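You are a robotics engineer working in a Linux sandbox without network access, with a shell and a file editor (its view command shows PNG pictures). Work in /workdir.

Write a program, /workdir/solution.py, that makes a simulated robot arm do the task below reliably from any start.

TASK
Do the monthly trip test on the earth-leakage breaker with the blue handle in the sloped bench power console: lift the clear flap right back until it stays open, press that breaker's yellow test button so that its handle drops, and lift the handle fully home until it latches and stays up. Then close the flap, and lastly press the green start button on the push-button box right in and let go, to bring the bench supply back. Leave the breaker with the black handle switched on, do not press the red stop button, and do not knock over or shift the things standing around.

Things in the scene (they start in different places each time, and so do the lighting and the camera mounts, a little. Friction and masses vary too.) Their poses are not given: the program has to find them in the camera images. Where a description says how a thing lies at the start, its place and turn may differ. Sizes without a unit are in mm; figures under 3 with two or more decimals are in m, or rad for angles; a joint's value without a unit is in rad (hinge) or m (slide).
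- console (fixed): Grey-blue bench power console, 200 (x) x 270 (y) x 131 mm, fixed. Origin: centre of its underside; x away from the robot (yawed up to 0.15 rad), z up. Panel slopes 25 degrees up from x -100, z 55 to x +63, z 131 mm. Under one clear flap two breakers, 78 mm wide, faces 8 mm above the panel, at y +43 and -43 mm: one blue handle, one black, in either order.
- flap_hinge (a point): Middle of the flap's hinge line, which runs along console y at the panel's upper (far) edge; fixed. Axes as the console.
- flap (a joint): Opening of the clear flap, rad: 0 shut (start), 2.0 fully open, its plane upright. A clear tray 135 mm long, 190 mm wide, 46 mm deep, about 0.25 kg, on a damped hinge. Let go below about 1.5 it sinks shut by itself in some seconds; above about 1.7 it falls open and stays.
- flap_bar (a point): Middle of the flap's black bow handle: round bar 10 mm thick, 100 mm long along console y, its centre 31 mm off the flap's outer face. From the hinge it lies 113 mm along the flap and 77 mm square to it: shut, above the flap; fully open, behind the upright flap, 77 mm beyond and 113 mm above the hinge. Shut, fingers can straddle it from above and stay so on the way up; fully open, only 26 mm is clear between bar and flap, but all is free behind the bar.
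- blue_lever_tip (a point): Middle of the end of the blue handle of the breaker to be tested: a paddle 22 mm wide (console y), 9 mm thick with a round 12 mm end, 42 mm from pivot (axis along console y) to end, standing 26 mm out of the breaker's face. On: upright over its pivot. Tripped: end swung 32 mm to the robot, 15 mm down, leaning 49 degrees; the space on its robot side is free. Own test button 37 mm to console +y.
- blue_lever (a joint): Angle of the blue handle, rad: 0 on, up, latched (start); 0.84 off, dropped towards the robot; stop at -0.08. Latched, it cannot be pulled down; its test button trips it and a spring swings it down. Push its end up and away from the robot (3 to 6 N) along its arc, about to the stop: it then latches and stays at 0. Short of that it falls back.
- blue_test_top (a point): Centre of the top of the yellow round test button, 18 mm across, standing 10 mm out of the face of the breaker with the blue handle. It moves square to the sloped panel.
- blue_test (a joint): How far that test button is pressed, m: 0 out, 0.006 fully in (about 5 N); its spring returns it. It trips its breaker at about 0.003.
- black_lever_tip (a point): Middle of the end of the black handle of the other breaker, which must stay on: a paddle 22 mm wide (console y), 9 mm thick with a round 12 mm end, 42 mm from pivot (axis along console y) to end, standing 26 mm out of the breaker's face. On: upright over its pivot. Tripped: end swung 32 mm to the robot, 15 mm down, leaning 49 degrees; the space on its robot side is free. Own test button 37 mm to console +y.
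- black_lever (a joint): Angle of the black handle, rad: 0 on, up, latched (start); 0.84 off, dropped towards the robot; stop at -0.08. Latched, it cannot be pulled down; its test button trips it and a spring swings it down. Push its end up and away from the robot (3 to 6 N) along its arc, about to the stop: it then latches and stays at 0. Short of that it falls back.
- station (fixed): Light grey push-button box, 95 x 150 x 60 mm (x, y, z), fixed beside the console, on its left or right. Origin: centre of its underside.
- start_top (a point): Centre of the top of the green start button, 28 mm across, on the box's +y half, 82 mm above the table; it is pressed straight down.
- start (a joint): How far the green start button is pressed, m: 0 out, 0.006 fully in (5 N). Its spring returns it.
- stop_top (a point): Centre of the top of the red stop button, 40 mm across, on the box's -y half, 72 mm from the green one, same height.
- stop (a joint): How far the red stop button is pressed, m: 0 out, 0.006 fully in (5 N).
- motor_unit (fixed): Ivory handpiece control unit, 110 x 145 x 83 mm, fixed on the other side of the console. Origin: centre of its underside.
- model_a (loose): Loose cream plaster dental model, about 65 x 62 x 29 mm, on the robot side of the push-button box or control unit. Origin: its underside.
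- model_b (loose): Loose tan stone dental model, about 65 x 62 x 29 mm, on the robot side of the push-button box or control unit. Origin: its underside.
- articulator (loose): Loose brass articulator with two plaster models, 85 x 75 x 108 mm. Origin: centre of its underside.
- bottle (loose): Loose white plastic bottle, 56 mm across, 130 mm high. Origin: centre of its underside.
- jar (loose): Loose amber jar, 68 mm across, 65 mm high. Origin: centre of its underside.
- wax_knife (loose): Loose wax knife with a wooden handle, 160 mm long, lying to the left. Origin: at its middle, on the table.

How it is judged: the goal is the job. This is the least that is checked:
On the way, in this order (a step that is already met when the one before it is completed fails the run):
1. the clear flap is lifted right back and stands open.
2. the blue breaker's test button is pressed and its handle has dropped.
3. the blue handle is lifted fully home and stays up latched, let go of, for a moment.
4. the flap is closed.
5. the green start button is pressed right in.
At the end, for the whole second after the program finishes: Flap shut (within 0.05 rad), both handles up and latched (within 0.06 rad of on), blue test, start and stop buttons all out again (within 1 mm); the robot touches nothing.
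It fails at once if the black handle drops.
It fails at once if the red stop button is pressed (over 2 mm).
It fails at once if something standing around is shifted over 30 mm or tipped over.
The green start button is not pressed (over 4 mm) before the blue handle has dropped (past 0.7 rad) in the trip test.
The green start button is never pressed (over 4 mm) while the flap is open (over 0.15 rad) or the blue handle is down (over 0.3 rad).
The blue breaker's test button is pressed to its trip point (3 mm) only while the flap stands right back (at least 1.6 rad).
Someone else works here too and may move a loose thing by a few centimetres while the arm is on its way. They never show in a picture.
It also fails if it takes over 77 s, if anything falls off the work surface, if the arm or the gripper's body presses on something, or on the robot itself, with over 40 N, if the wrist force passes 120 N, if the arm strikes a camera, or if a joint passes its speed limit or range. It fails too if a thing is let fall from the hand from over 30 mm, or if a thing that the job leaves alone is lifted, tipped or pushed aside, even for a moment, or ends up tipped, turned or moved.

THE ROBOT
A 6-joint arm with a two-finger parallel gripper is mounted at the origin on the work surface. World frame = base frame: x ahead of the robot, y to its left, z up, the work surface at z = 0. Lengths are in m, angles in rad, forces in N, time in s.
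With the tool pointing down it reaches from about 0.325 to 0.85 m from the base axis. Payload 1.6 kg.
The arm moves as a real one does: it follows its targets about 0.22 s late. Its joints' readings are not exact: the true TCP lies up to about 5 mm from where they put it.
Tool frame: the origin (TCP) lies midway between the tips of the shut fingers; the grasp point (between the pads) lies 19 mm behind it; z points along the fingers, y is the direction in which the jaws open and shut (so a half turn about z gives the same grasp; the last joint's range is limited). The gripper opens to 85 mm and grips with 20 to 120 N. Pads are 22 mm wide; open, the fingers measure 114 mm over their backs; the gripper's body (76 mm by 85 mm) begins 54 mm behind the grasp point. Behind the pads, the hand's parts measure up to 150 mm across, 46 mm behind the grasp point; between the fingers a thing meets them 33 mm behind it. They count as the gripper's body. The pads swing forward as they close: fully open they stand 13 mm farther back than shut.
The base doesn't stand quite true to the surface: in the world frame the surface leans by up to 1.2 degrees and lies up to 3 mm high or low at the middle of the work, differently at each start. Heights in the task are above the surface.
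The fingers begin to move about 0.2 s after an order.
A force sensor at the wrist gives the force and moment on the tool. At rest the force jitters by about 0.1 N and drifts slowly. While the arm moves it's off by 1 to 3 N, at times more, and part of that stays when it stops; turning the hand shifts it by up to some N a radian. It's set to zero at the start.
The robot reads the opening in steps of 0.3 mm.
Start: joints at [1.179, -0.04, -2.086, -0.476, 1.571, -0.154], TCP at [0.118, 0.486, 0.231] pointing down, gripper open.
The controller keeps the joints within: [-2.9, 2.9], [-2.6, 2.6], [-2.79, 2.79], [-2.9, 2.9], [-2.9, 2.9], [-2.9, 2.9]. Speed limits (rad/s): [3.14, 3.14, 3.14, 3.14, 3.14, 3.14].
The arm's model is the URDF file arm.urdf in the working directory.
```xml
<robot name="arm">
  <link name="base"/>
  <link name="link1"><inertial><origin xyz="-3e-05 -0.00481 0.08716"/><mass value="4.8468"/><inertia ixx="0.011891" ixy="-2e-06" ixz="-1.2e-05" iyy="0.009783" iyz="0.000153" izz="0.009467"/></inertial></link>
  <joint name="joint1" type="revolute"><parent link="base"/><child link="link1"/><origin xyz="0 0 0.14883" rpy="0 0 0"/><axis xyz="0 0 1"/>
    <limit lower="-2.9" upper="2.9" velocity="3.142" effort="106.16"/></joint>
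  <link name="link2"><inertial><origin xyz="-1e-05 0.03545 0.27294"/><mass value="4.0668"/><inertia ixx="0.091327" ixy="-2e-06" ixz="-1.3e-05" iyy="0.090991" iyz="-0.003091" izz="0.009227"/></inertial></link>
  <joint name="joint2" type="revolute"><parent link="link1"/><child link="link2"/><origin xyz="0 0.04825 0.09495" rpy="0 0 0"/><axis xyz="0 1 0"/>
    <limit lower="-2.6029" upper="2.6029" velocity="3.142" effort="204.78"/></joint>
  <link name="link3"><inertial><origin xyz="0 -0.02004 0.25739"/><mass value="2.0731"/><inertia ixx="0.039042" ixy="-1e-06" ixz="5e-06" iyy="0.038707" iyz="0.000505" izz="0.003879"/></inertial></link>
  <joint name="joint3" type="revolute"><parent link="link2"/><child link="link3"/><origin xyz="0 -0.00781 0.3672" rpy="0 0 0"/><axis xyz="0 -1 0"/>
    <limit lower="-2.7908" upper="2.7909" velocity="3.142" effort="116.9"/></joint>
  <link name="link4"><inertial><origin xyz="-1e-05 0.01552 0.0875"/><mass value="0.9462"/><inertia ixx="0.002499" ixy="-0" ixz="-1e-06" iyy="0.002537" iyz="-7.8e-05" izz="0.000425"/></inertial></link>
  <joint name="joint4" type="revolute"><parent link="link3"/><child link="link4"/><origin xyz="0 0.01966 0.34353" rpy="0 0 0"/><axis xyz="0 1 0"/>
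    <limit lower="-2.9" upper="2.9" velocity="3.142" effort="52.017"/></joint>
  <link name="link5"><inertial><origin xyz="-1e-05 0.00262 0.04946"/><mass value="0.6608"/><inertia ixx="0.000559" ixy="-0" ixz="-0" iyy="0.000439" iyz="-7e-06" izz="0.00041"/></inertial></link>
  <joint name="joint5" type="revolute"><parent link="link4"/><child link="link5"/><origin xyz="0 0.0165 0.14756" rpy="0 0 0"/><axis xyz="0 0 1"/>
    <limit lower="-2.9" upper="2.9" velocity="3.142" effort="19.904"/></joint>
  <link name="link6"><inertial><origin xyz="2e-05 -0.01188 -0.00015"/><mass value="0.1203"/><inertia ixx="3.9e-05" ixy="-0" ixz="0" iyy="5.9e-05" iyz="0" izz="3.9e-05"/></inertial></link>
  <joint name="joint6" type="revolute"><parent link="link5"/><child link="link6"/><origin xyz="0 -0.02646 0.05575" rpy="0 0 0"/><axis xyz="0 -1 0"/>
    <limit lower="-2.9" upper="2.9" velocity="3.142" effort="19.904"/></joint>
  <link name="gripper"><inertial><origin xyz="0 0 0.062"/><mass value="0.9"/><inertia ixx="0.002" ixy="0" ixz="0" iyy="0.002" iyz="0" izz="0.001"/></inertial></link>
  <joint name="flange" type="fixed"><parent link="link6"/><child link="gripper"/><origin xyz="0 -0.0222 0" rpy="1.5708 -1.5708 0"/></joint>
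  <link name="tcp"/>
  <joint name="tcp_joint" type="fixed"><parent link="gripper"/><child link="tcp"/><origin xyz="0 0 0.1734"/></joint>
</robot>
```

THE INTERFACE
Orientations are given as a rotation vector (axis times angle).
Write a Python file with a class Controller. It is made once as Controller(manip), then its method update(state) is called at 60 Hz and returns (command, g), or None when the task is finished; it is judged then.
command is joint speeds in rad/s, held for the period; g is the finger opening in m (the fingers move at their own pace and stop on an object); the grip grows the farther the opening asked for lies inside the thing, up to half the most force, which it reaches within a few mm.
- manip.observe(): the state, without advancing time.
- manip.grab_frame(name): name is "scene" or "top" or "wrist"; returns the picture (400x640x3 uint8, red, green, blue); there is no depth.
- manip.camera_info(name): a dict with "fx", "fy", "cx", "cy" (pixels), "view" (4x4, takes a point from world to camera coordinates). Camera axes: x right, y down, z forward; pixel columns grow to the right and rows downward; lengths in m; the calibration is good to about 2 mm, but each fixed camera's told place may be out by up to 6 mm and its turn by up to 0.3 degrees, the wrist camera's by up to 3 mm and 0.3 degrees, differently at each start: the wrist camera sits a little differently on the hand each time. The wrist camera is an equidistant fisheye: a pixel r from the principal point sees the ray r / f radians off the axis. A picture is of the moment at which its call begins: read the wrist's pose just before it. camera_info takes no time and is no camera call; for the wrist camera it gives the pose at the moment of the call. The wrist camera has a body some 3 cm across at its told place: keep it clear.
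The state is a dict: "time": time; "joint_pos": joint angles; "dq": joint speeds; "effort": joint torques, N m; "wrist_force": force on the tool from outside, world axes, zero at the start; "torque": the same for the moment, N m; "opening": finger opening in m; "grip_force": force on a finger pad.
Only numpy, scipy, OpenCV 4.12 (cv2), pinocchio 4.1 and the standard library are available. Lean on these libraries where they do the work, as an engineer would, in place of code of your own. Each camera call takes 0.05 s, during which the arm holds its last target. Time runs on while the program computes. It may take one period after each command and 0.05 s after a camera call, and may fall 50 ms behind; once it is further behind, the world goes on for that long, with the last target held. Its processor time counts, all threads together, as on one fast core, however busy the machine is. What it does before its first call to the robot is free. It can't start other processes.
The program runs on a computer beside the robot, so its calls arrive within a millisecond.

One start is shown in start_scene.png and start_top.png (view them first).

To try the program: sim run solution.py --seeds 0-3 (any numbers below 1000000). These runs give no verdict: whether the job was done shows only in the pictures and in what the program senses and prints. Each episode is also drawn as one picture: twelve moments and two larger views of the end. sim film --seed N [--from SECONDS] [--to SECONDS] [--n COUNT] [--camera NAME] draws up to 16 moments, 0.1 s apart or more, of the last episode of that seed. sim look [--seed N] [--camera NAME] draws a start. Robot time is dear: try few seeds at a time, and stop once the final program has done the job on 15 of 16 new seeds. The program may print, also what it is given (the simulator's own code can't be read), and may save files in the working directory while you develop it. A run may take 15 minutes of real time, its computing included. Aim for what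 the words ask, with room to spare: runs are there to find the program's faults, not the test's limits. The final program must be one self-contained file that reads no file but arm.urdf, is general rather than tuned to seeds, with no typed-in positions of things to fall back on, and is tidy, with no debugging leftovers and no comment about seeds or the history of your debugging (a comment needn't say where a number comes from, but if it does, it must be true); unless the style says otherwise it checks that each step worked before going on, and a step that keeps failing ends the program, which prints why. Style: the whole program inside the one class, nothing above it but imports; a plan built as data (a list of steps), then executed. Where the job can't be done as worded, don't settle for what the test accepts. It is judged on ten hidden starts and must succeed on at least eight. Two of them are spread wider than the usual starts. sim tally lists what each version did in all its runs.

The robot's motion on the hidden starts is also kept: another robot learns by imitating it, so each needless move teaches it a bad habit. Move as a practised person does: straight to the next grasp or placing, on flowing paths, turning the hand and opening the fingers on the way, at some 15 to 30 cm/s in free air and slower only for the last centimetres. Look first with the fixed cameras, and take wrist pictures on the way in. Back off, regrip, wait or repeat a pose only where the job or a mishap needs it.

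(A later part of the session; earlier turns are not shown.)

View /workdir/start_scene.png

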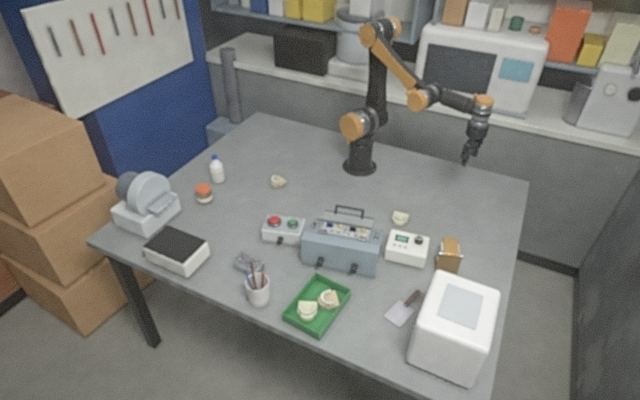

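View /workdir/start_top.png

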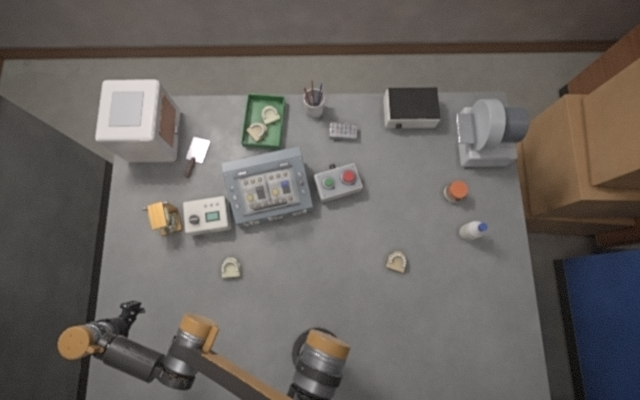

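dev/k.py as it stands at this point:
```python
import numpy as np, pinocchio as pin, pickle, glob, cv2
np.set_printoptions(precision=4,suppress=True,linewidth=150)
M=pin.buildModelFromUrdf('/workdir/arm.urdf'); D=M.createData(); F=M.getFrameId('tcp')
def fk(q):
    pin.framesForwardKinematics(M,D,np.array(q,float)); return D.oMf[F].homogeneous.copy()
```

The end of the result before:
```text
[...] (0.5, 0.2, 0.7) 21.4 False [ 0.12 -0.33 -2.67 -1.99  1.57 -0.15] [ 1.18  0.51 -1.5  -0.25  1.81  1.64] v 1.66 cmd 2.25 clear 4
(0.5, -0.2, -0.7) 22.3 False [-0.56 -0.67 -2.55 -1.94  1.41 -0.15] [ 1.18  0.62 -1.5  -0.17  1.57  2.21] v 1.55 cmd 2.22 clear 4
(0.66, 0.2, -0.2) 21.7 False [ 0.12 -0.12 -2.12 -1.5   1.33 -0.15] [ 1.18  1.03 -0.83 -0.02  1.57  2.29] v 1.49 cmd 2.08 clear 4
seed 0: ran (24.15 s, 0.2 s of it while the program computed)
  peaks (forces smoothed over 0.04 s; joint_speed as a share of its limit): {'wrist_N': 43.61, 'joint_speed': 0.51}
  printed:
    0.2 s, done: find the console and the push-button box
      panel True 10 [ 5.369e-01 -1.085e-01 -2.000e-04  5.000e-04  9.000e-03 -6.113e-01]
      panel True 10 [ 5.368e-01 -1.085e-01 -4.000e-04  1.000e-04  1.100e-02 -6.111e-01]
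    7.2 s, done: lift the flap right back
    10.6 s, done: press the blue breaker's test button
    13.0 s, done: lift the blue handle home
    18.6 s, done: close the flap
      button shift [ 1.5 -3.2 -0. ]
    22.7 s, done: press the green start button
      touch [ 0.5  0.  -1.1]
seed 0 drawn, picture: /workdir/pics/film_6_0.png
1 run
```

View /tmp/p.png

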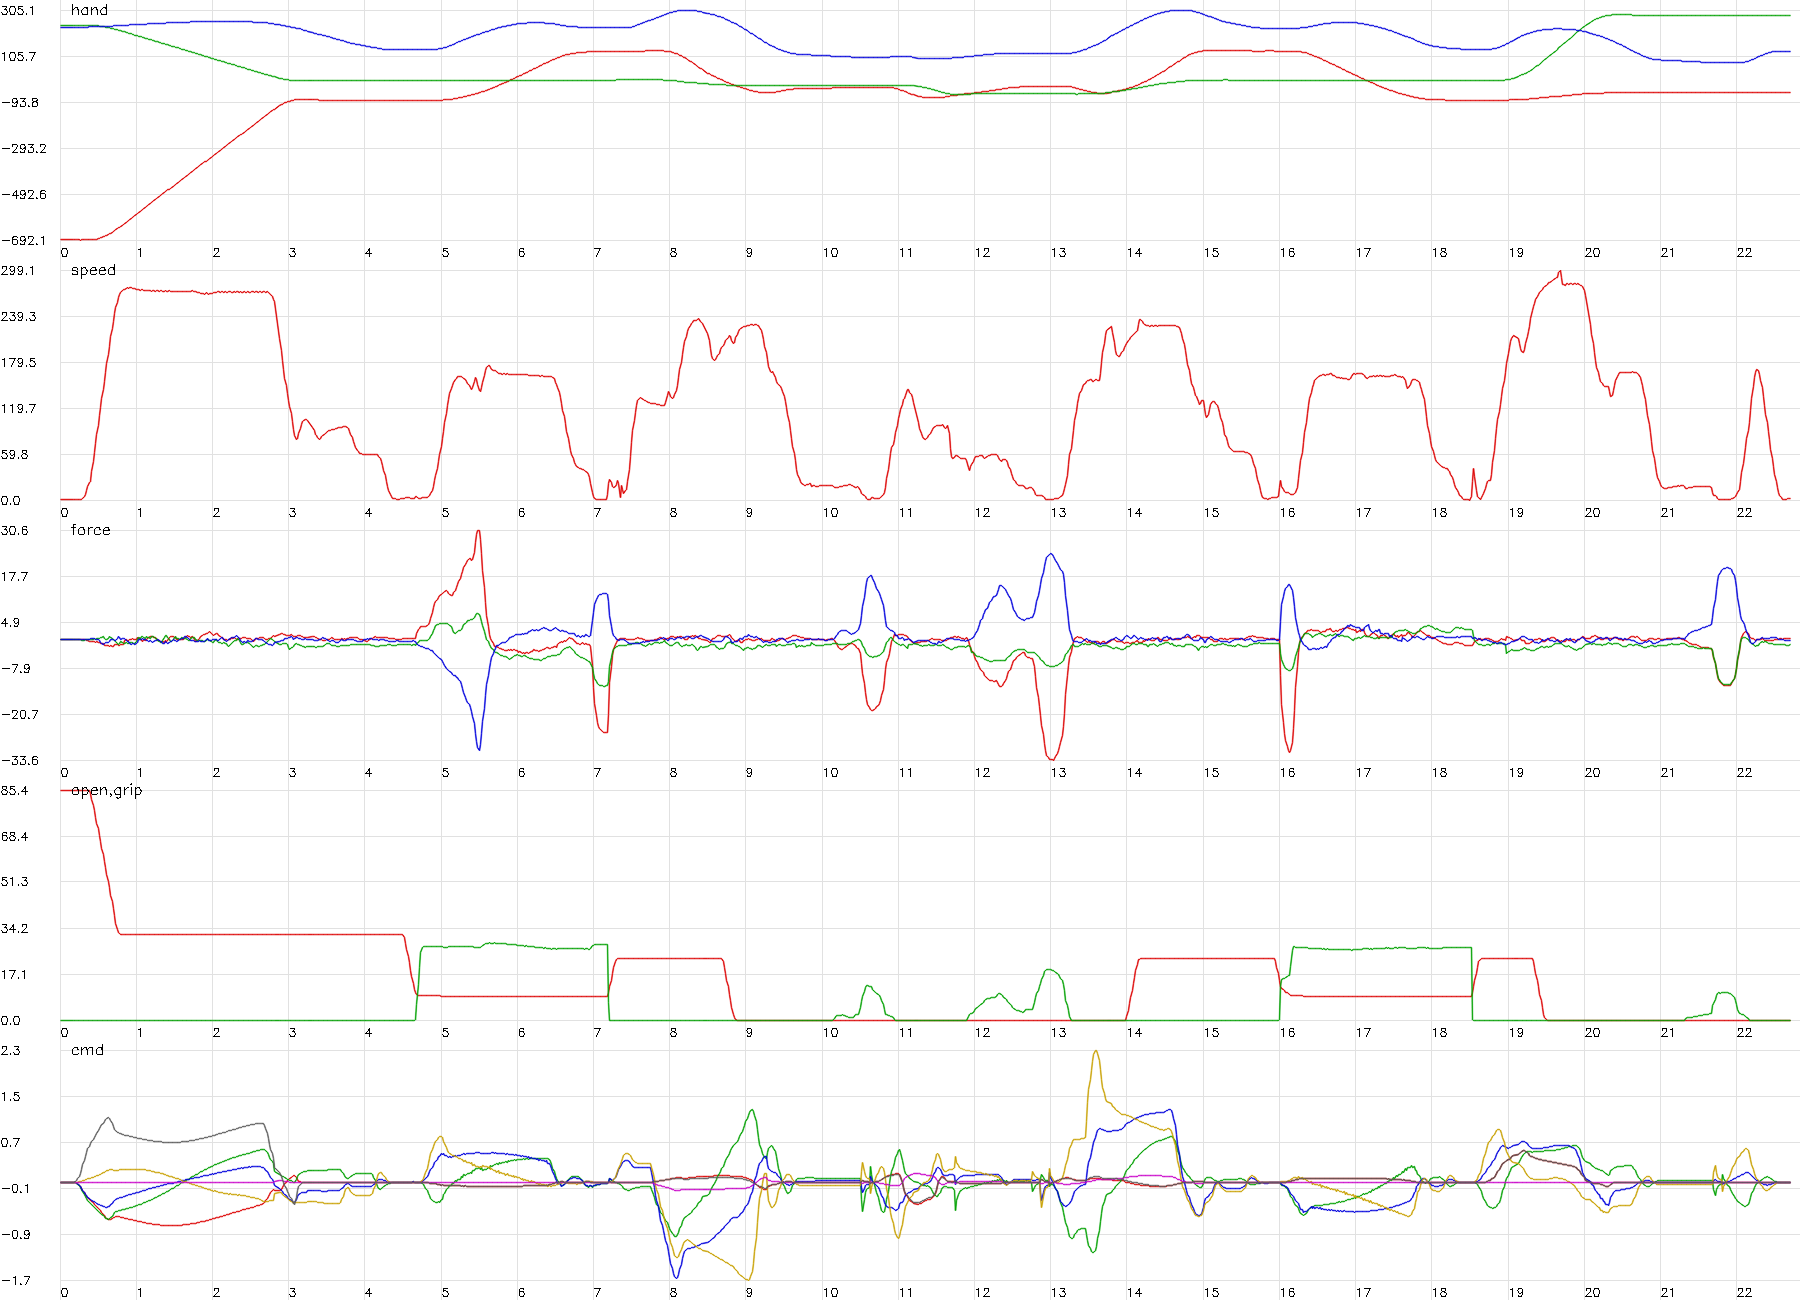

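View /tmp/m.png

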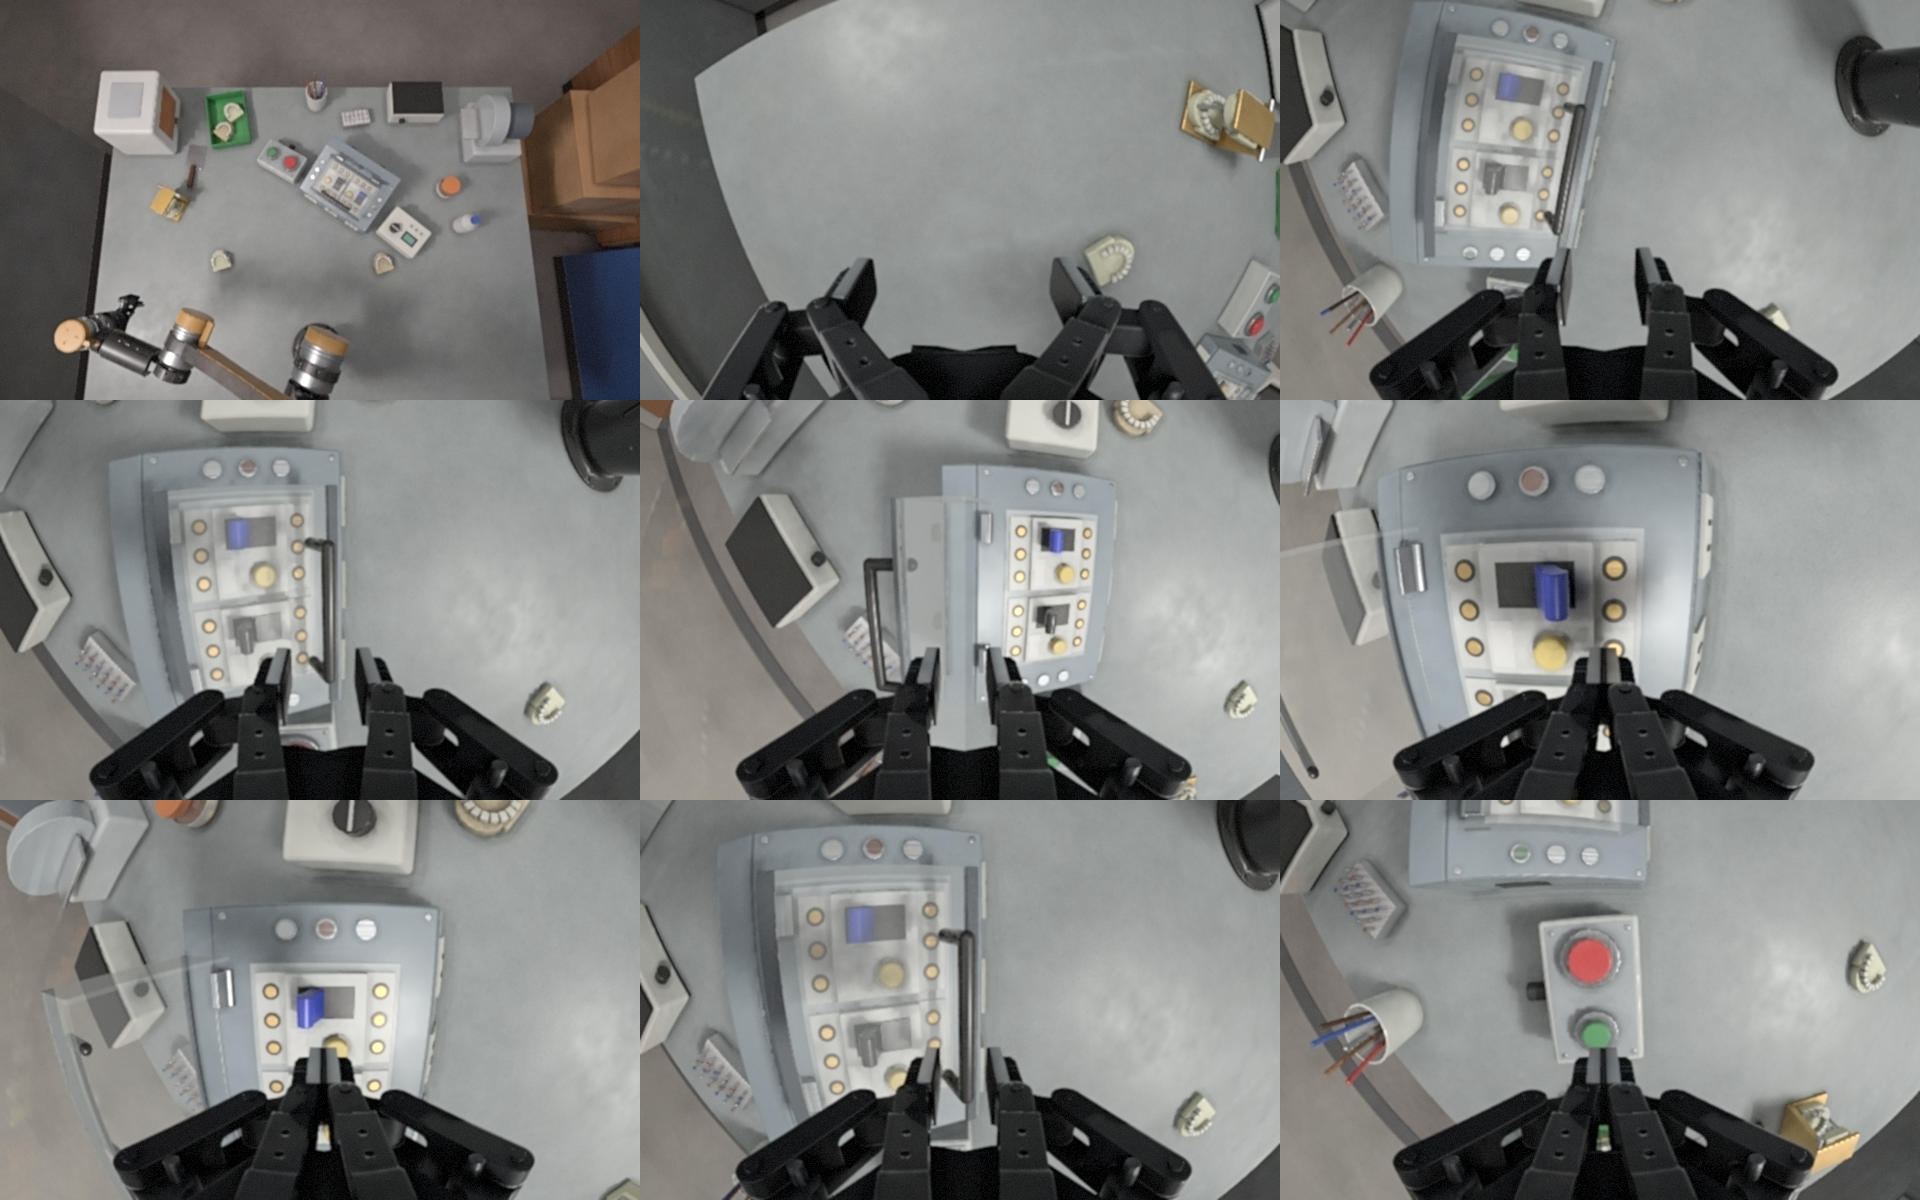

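```bash
cd /workdir; sim film --seed 0 --from 11.6 --to 13.1 --n 6 --camera wrist; cd dev; cat > num.py <<'E'
from k import *
import sys
L,S=pickle.load(open(sorted(glob.glob('../data/run_*'))[int(sys.argv[1])],'rb')); A=np.array([[.9063,0,-.4226],[0,1,0],[.4226,0,.9063]]); rs=list(map(float,sys.argv[2:]))
for i,l in enumerate(L):
    t=l['time']
    if i%3==0 and any(a<t<b for a,b in zip(rs[::2],rs[1::2])): h=l['hand']*1000; b=h+(0,0,14)-(48.6,0,125.4); print(round(t,2),round(l['grip_force'],1),l['felt'].round(1),h.round(1),(l['pose'][:3]*1000).round(1),'uvn',((h-(-18.5,0,93))@A).round(1),(l['felt']@A).round(1),'r',np.hypot(b[0],b[2]).round(1))
E
python num.py -1 4.6 5.9 6.8 7.3 11.7 13.2
```

```text
picture: /workdir/pics/part_1_0.png
4.62 0.0 [ 0.2 -1.5 -0.4] [-86.2   0.2 133.2] [-86.9   0.  133.4] uvn [-44.3   0.2  65.1] [ 0.1 -1.5 -0.5] r 136.5
4.67 0.2 [ 0.3 -1.6 -0.5] [-86.3   0.2 133.2] [-86.9   0.  133.4] uvn [-44.4   0.2  65.1] [ 0.  -1.6 -0.6] r 136.6
4.72 19.3 [ 3.1 -0.3 -1.7] [-86.2   0.2 133.4] [-86.9   0.  133.4] uvn [-44.3   0.2  65.2] [ 2.1 -0.3 -2.9] r 136.5
4.77 27.2 [ 3.8 -0.3 -2.2] [-86.1   0.2 133.5] [-86.9   0.  133.5] uvn [-44.2   0.2  65.3] [ 2.5 -0.3 -3.6] r 136.5
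4.82 27.3 [ 3.8 -0.2 -2.5] [-86.1   0.2 133.6] [-86.8   0.  134.2] uvn [-44.1   0.2  65.4] [ 2.4 -0.2 -3.9] r 136.5
4.87 27.3 [ 6.   0.8 -2.9] [-86.1   0.2 133.9] [-86.4   0.  136.2] uvn [-44.    0.2  65.6] [ 4.2  0.8 -5.1] r 136.6
4.92 27.3 [10.   3.2 -3.9] [-86.1   0.1 134.6] [-85.7   0.  139.8] uvn [-43.6   0.1  66.3] [ 7.4  3.2 -7.8] r 136.6
4.97 27.2 [11.8  4.3 -4.9] [-85.8   0.1 136.4] [-84.4   0.1 145.2] uvn [-42.6   0.1  67.8] [ 8.6  4.3 -9.4] r 136.7
5.02 27.1 [13.   4.5 -6.1] [-85.2   0.1 139.6] [-82.4   0.1 152. ] uvn [-40.8   0.1  70.4] [  9.2   4.5 -11. ] r 136.7
5.07 27.1 [13.8  4.5 -8. ] [-84.2   0.  144.3] [-79.9   0.2 159.4] uvn [-37.8   0.   74.2] [  9.1   4.5 -13.1] r 136.8
5.12 27.2 [12.7  4.  -8.8] [-82.4  -0.  150.3] [-76.8   0.3 166.8] uvn [-33.7  -0.   79. ] [  7.8   4.  -13.3] r 136.7
5.17 27.2 [13.1  2.1 -9.9] [-80.1  -0.  157.3] [-73.4   0.3 174. ] uvn [-28.6  -0.   84.3] [  7.7   2.1 -14.5] r 136.6
5.22 27.3 [ 15.4   2.4 -10.7] [-77.1  -0.1 164.6] [-69.6   0.3 181. ] uvn [-22.9  -0.1  89.7] [  9.5   2.4 -16.2] r 136.5
5.27 27.3 [ 18.2   3.  -12.5] [-73.7  -0.2 171.8] [-65.3   0.4 187.7] uvn [-16.7  -0.2  94.8] [ 11.2   3.  -19. ] r 136.4
5.32 27.3 [ 20.9   4.6 -16.1] [-69.8  -0.2 178.8] [-60.6   0.5 194.2] uvn [-10.3  -0.2  99.4] [ 12.2   4.6 -23.4] r 136.3
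5.37 27.2 [ 22.5   5.3 -18.2] [-65.7  -0.3 185.2] [-55.5   0.5 200.3] uvn [ -3.8  -0.3 103.5] [ 12.7   5.3 -26. ] r 136.1
5.42 27.2 [ 22.4   5.6 -21.4] [-61.5  -0.4 191.1] [-50.    0.6 206.1] uvn [  2.5  -0.4 107.1] [ 11.2   5.6 -28.8] r 135.9
5.47 26.9 [ 29.3   7.3 -28.4] [-56.7  -0.4 197.2] [-44.1   0.7 211.6] uvn [  9.4  -0.4 110.6] [ 14.5   7.3 -38.1] r 135.9
5.52 27.1 [ 27.9   6.1 -29.3] [-51.7  -0.5 202.6] [-37.8   0.8 216.6] uvn [ 16.2  -0.5 113.4] [ 12.9   6.1 -38.4] r 135.6
5.57 28.0 [ 14.7   2.3 -19.2] [-46.4  -0.5 207.9] [-31.4   0.9 221.4] uvn [ 23.2  -0.5 116. ] [  5.2   2.3 -23.6] r 135.5
5.62 28.5 [ 3.8 -0.7 -9.9] [-40.2  -0.5 213.7] [-24.9   0.9 226. ] uvn [ 31.4  -0.5 118.6] [ -0.8  -0.7 -10.6] r 135.5
5.67 28.6 [-0.3 -2.4 -5. ] [-33.6  -0.5 219.3] [-18.1   0.9 230.3] uvn [ 39.7  -0.5 120.8] [-2.3 -2.4 -4.4] r 135.6
5.72 28.6 [-2.  -3.6 -2.4] [-26.8  -0.6 224.3] [-11.2   0.9 234.2] uvn [ 48.   -0.6 122.5] [-2.8 -3.6 -1.3] r 135.8
5.77 28.5 [-2.4 -4.2 -1.3] [-19.9  -0.6 228.9] [ -4.    0.9 237.7] uvn [ 56.2  -0.6 123.8] [-2.7 -4.2 -0.1] r 136.0
5.82 28.4 [-2.8 -4.6 -0.9] [-12.8  -0.6 233. ] [  3.4   0.9 240.7] uvn [ 64.4  -0.6 124.5] [-2.9 -4.6  0.4] r 136.2
5.87 28.2 [-3.1 -5.1 -0.3] [ -5.5  -0.6 236.7] [ 11.    0.9 243.3] uvn [ 72.5  -0.6 124.8] [-2.9 -5.1  1. ] r 136.5
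6.82 26.5 [-1.3 -4.8  0.8] [120.1  -0.5 230.9] [123.    0.9 229.1] uvn [183.9  -0.5  66.4] [-0.8 -4.8  1.3] r 139.3
6.87 26.4 [-1.2 -5.2  1. ] [121.8  -0.5 229.9] [124.3   0.9 228.2] uvn [185.   -0.5  64.8] [-0.6 -5.2  1.4] r 139.3
6.92 26.4 [-1.4 -5.9  1.1] [123.4  -0.4 229. ] [125.1   0.9 227.8] uvn [186.1  -0.4  63.2] [-0.8 -5.9  1.6] r 139.4
6.97 26.5 [-1.8 -6.6  1.2] [124.8  -0.4 228.2] [125.2   0.9 227.7] uvn [187.   -0.4  62. ] [-1.1 -6.6  1.9] r 139.4
7.02 28.1 [-17.9 -10.7   9.8] [125.2  -0.3 228.1] [125.1   0.7 227.8] uvn [187.3  -0.3  61.7] [-12.1 -10.7  16.4] r 139.6
7.07 28.1 [-24.2 -12.5  12.3] [125.2  -0.3 228.1] [124.8   0.6 227.9] uvn [187.3  -0.3  61.7] [-16.8 -12.5  21.4] r 139.6
7.12 28.1 [-25.7 -12.8  12.8] [125.2  -0.3 228.1] [124.5   0.5 228.1] uvn [187.3  -0.3  61.7] [-17.9 -12.8  22.4] r 139.6
7.17 28.1 [-26.  -12.9  12.9] [125.2  -0.3 228.1] [124.1   0.3 228.3] uvn [187.3  -0.3  61.7] [-18.1 -12.9  22.7] r 139.6
7.22 0.0 [-12.   -7.5   6.6] [125.5   0.2 228.5] [123.9   0.2 228.4] uvn [187.8   0.2  61.9] [-8.1 -7.5 11.1] r 140.1
7.27 0.0 [-2.8 -2.7  1.2] [125.4   1.1 228.6] [124.    0.2 228.5] uvn [187.7   1.1  62.1] [-2.  -2.7  2.2] r 140.1
11.72 0.0 [ 0.6 -2.7  0.3] [-66.1 -59.6  97.3] [-60.8 -58.5  99.9] uvn [-41.3 -59.6  24. ] [ 0.6 -2.7 -0. ] r 115.5
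11.77 0.0 [ 0.7 -2.2  0.1] [-63.6 -59.6  98.6] [-58.9 -58.5 101.5] uvn [-38.5 -59.6  24.1] [ 0.6 -2.2 -0.2] r 112.9
11.82 0.0 [ 0.5 -1.9 -0.1] [-61.1 -59.7  99.9] [-57.1 -58.5 103.3] uvn [-35.7 -59.7  24.3] [ 0.4 -1.9 -0.3] r 110.3
11.87 0.0 [ 0.1 -2.1 -0.2] [-59.  -59.6 101.6] [-55.2 -58.5 104.9] uvn [-33.1 -59.6  24.9] [ 0.  -2.1 -0.3] r 108.1
11.92 1.2 [-0.3 -1.8 -0.1] [-57.1 -59.1 103.4] [-53.3 -58.5 106.5] uvn [-30.6 -59.1  25.7] [-0.3 -1.8  0. ] r 106.0
11.97 2.3 [-2.9 -3.6  0.2] [-55.7 -59.  104.8] [-51.2 -58.5 107.9] uvn [-28.7 -59.   26.5] [-2.6 -3.6  1.4] r 104.5
12.02 4.1 [-5.5 -4.3  1.8] [-53.8 -58.8 106.6] [-49.1 -58.5 109.2] uvn [-26.3 -58.8  27.2] [-4.3 -4.3  4. ] r 102.5
12.07 5.5 [-7.8 -4.8  4.3] [-51.6 -58.8 108.4] [-46.8 -58.5 110.3] uvn [-23.5 -58.8  28. ] [-5.3 -4.8  7.2] r 100.3
12.12 6.6 [-9.3 -5.2  7. ] [-49.3 -58.8 110.2] [-44.6 -58.5 111.3] uvn [-20.7 -58.8  28.6] [-5.5 -5.2 10.3] r 97.9
12.17 7.8 [-10.9  -5.7   8.8] [-47.  -58.8 111.7] [-42.2 -58.5 112.2] uvn [-17.9 -58.8  29. ] [-6.2 -5.7 12.6] r 95.6
12.22 8.3 [-11.4  -6.2  11. ] [-44.5 -58.8 113.2] [-39.8 -58.5 113. ] uvn [-15.  -58.8  29.3] [-5.7 -6.2 14.8] r 93.1
12.27 8.5 [-11.7  -5.9  12.1] [-41.9 -58.8 114.5] [-37.4 -58.5 113.6] uvn [-12.1 -58.8  29.4] [-5.4 -5.9 15.9] r 90.5
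12.32 9.7 [-12.4  -5.8  13.9] [-39.2 -58.8 115.7] [-35.  -58.5 114. ] uvn [ -9.2 -58.8  29.4] [-5.4 -5.8 17.9] r 87.9
12.37 9.1 [-12.8  -5.8  14.9] [-36.8 -58.7 116.5] [-32.8 -58.5 114.3] uvn [ -6.6 -58.7  29. ] [-5.3 -5.8 18.9] r 85.5
12.42 7.5 [-10.7  -5.4  13.4] [-34.2 -58.6 117.1] [-31.2 -58.5 114.4] uvn [ -4.  -58.6  28.5] [-4.  -5.4 16.7] r 83.0
12.47 5.8 [-8.2 -4.3 11.4] [-31.9 -58.6 117.5] [-30.2 -58.5 114.5] uvn [ -1.8 -58.6  27.9] [-2.6 -4.3 13.8] r 80.8
12.52 4.3 [-5.9 -3.3  8.4] [-30.3 -58.5 117.7] [-29.3 -58.5 114.5] uvn [ -0.3 -58.5  27.4] [-1.8 -3.3 10.2] r 79.2
12.57 3.5 [-4.8 -2.8  6.5] [-29.2 -58.5 117.8] [-28.4 -58.5 114.5] uvn [  0.8 -58.5  27. ] [-1.6 -2.8  8. ] r 78.1
12.62 3.1 [-3.9 -2.7  5.7] [-28.2 -58.5 117.8] [-27.5 -58.5 114.5] uvn [  1.6 -58.5  26.6] [-1.1 -2.7  6.9] r 77.1
12.67 3.9 [-4.3 -3.   5.7] [-27.4 -58.4 117.8] [-26.6 -58.5 114.5] uvn [  2.4 -58.4  26.2] [-1.5 -3.   7. ] r 76.2
12.72 4.1 [-5.1 -3.7  6. ] [-26.6 -58.3 117.8] [-25.7 -58.5 114.4] uvn [  3.1 -58.3  25.9] [-2.1 -3.7  7.6] r 75.5
12.77 3.9 [-5.3 -3.6  6.3] [-25.8 -58.3 117.7] [-24.9 -58.5 114.5] uvn [  3.9 -58.3  25.5] [-2.1 -3.6  7.9] r 74.6
12.82 9.9 [-13.2  -4.3  10.6] [-25.3 -58.2 117.6] [-24.1 -58.5 114.9] uvn [  4.2 -58.2  25.2] [-7.5 -4.3 15.2] r 74.2
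12.87 13.7 [-21.2  -5.5  15.4] [-25.1 -58.2 117.5] [-23.5 -58.5 115.2] uvn [  4.4 -58.2  25. ] [-12.8  -5.5  22.9] r 73.9
12.92 17.8 [-29.   -6.7  20.5] [-24.8 -58.1 117.4] [-24.3 -58.5 114.8] uvn [  4.6 -58.1  24.8] [-17.6  -6.7  30.8] r 73.7
12.97 18.6 [-32.8  -7.3  23.4] [-24.8 -58.1 117.4] [-25.1 -58.5 114.4] uvn [  4.6 -58.1  24.8] [-19.8  -7.3  35.1] r 73.6
13.02 18.6 [-33.6  -7.4  23.8] [-24.8 -58.1 117.4] [-25.2 -58.5 114.4] uvn [  4.6 -58.1  24.8] [-20.4  -7.4  35.7] r 73.7
13.07 17.7 [-32.6  -7.2  21.9] [-24.9 -58.1 117.5] [-25.6 -58.5 114.6] uvn [  4.6 -58.1  24.9] [-20.3  -7.2  33.7] r 73.7
13.12 16.3 [-29.9  -6.7  20. ] [-25.  -58.1 117.5] [-26.9 -58.5 115.1] uvn [  4.5 -58.1  24.9] [-18.6  -6.7  30.7] r 73.8
13.17 13.2 [-24.3  -5.8  18.2] [-25.2 -58.2 117.5] [-29.8 -58.5 116.6] uvn [  4.3 -58.2  25. ] [-14.4  -5.8  26.7] r 74.1
```

View /workdir/pics/part_1_0.png

```bash
cd /workdir; sim film --seed 0 --from 12.3 --to 12.4 --n 1 --camera wrist; python -c "
import cv2;print(cv2.imread('pics/part_2_0.png').shape)"
```

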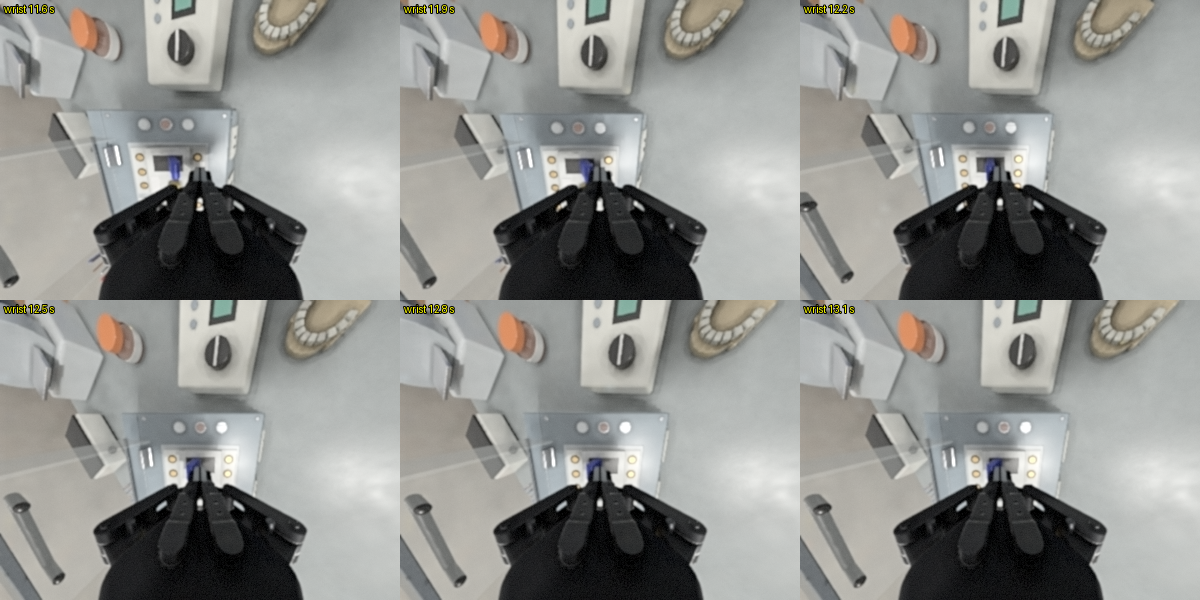

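```text
picture: /workdir/pics/part_2_0.png
(450, 1200, 3)
```

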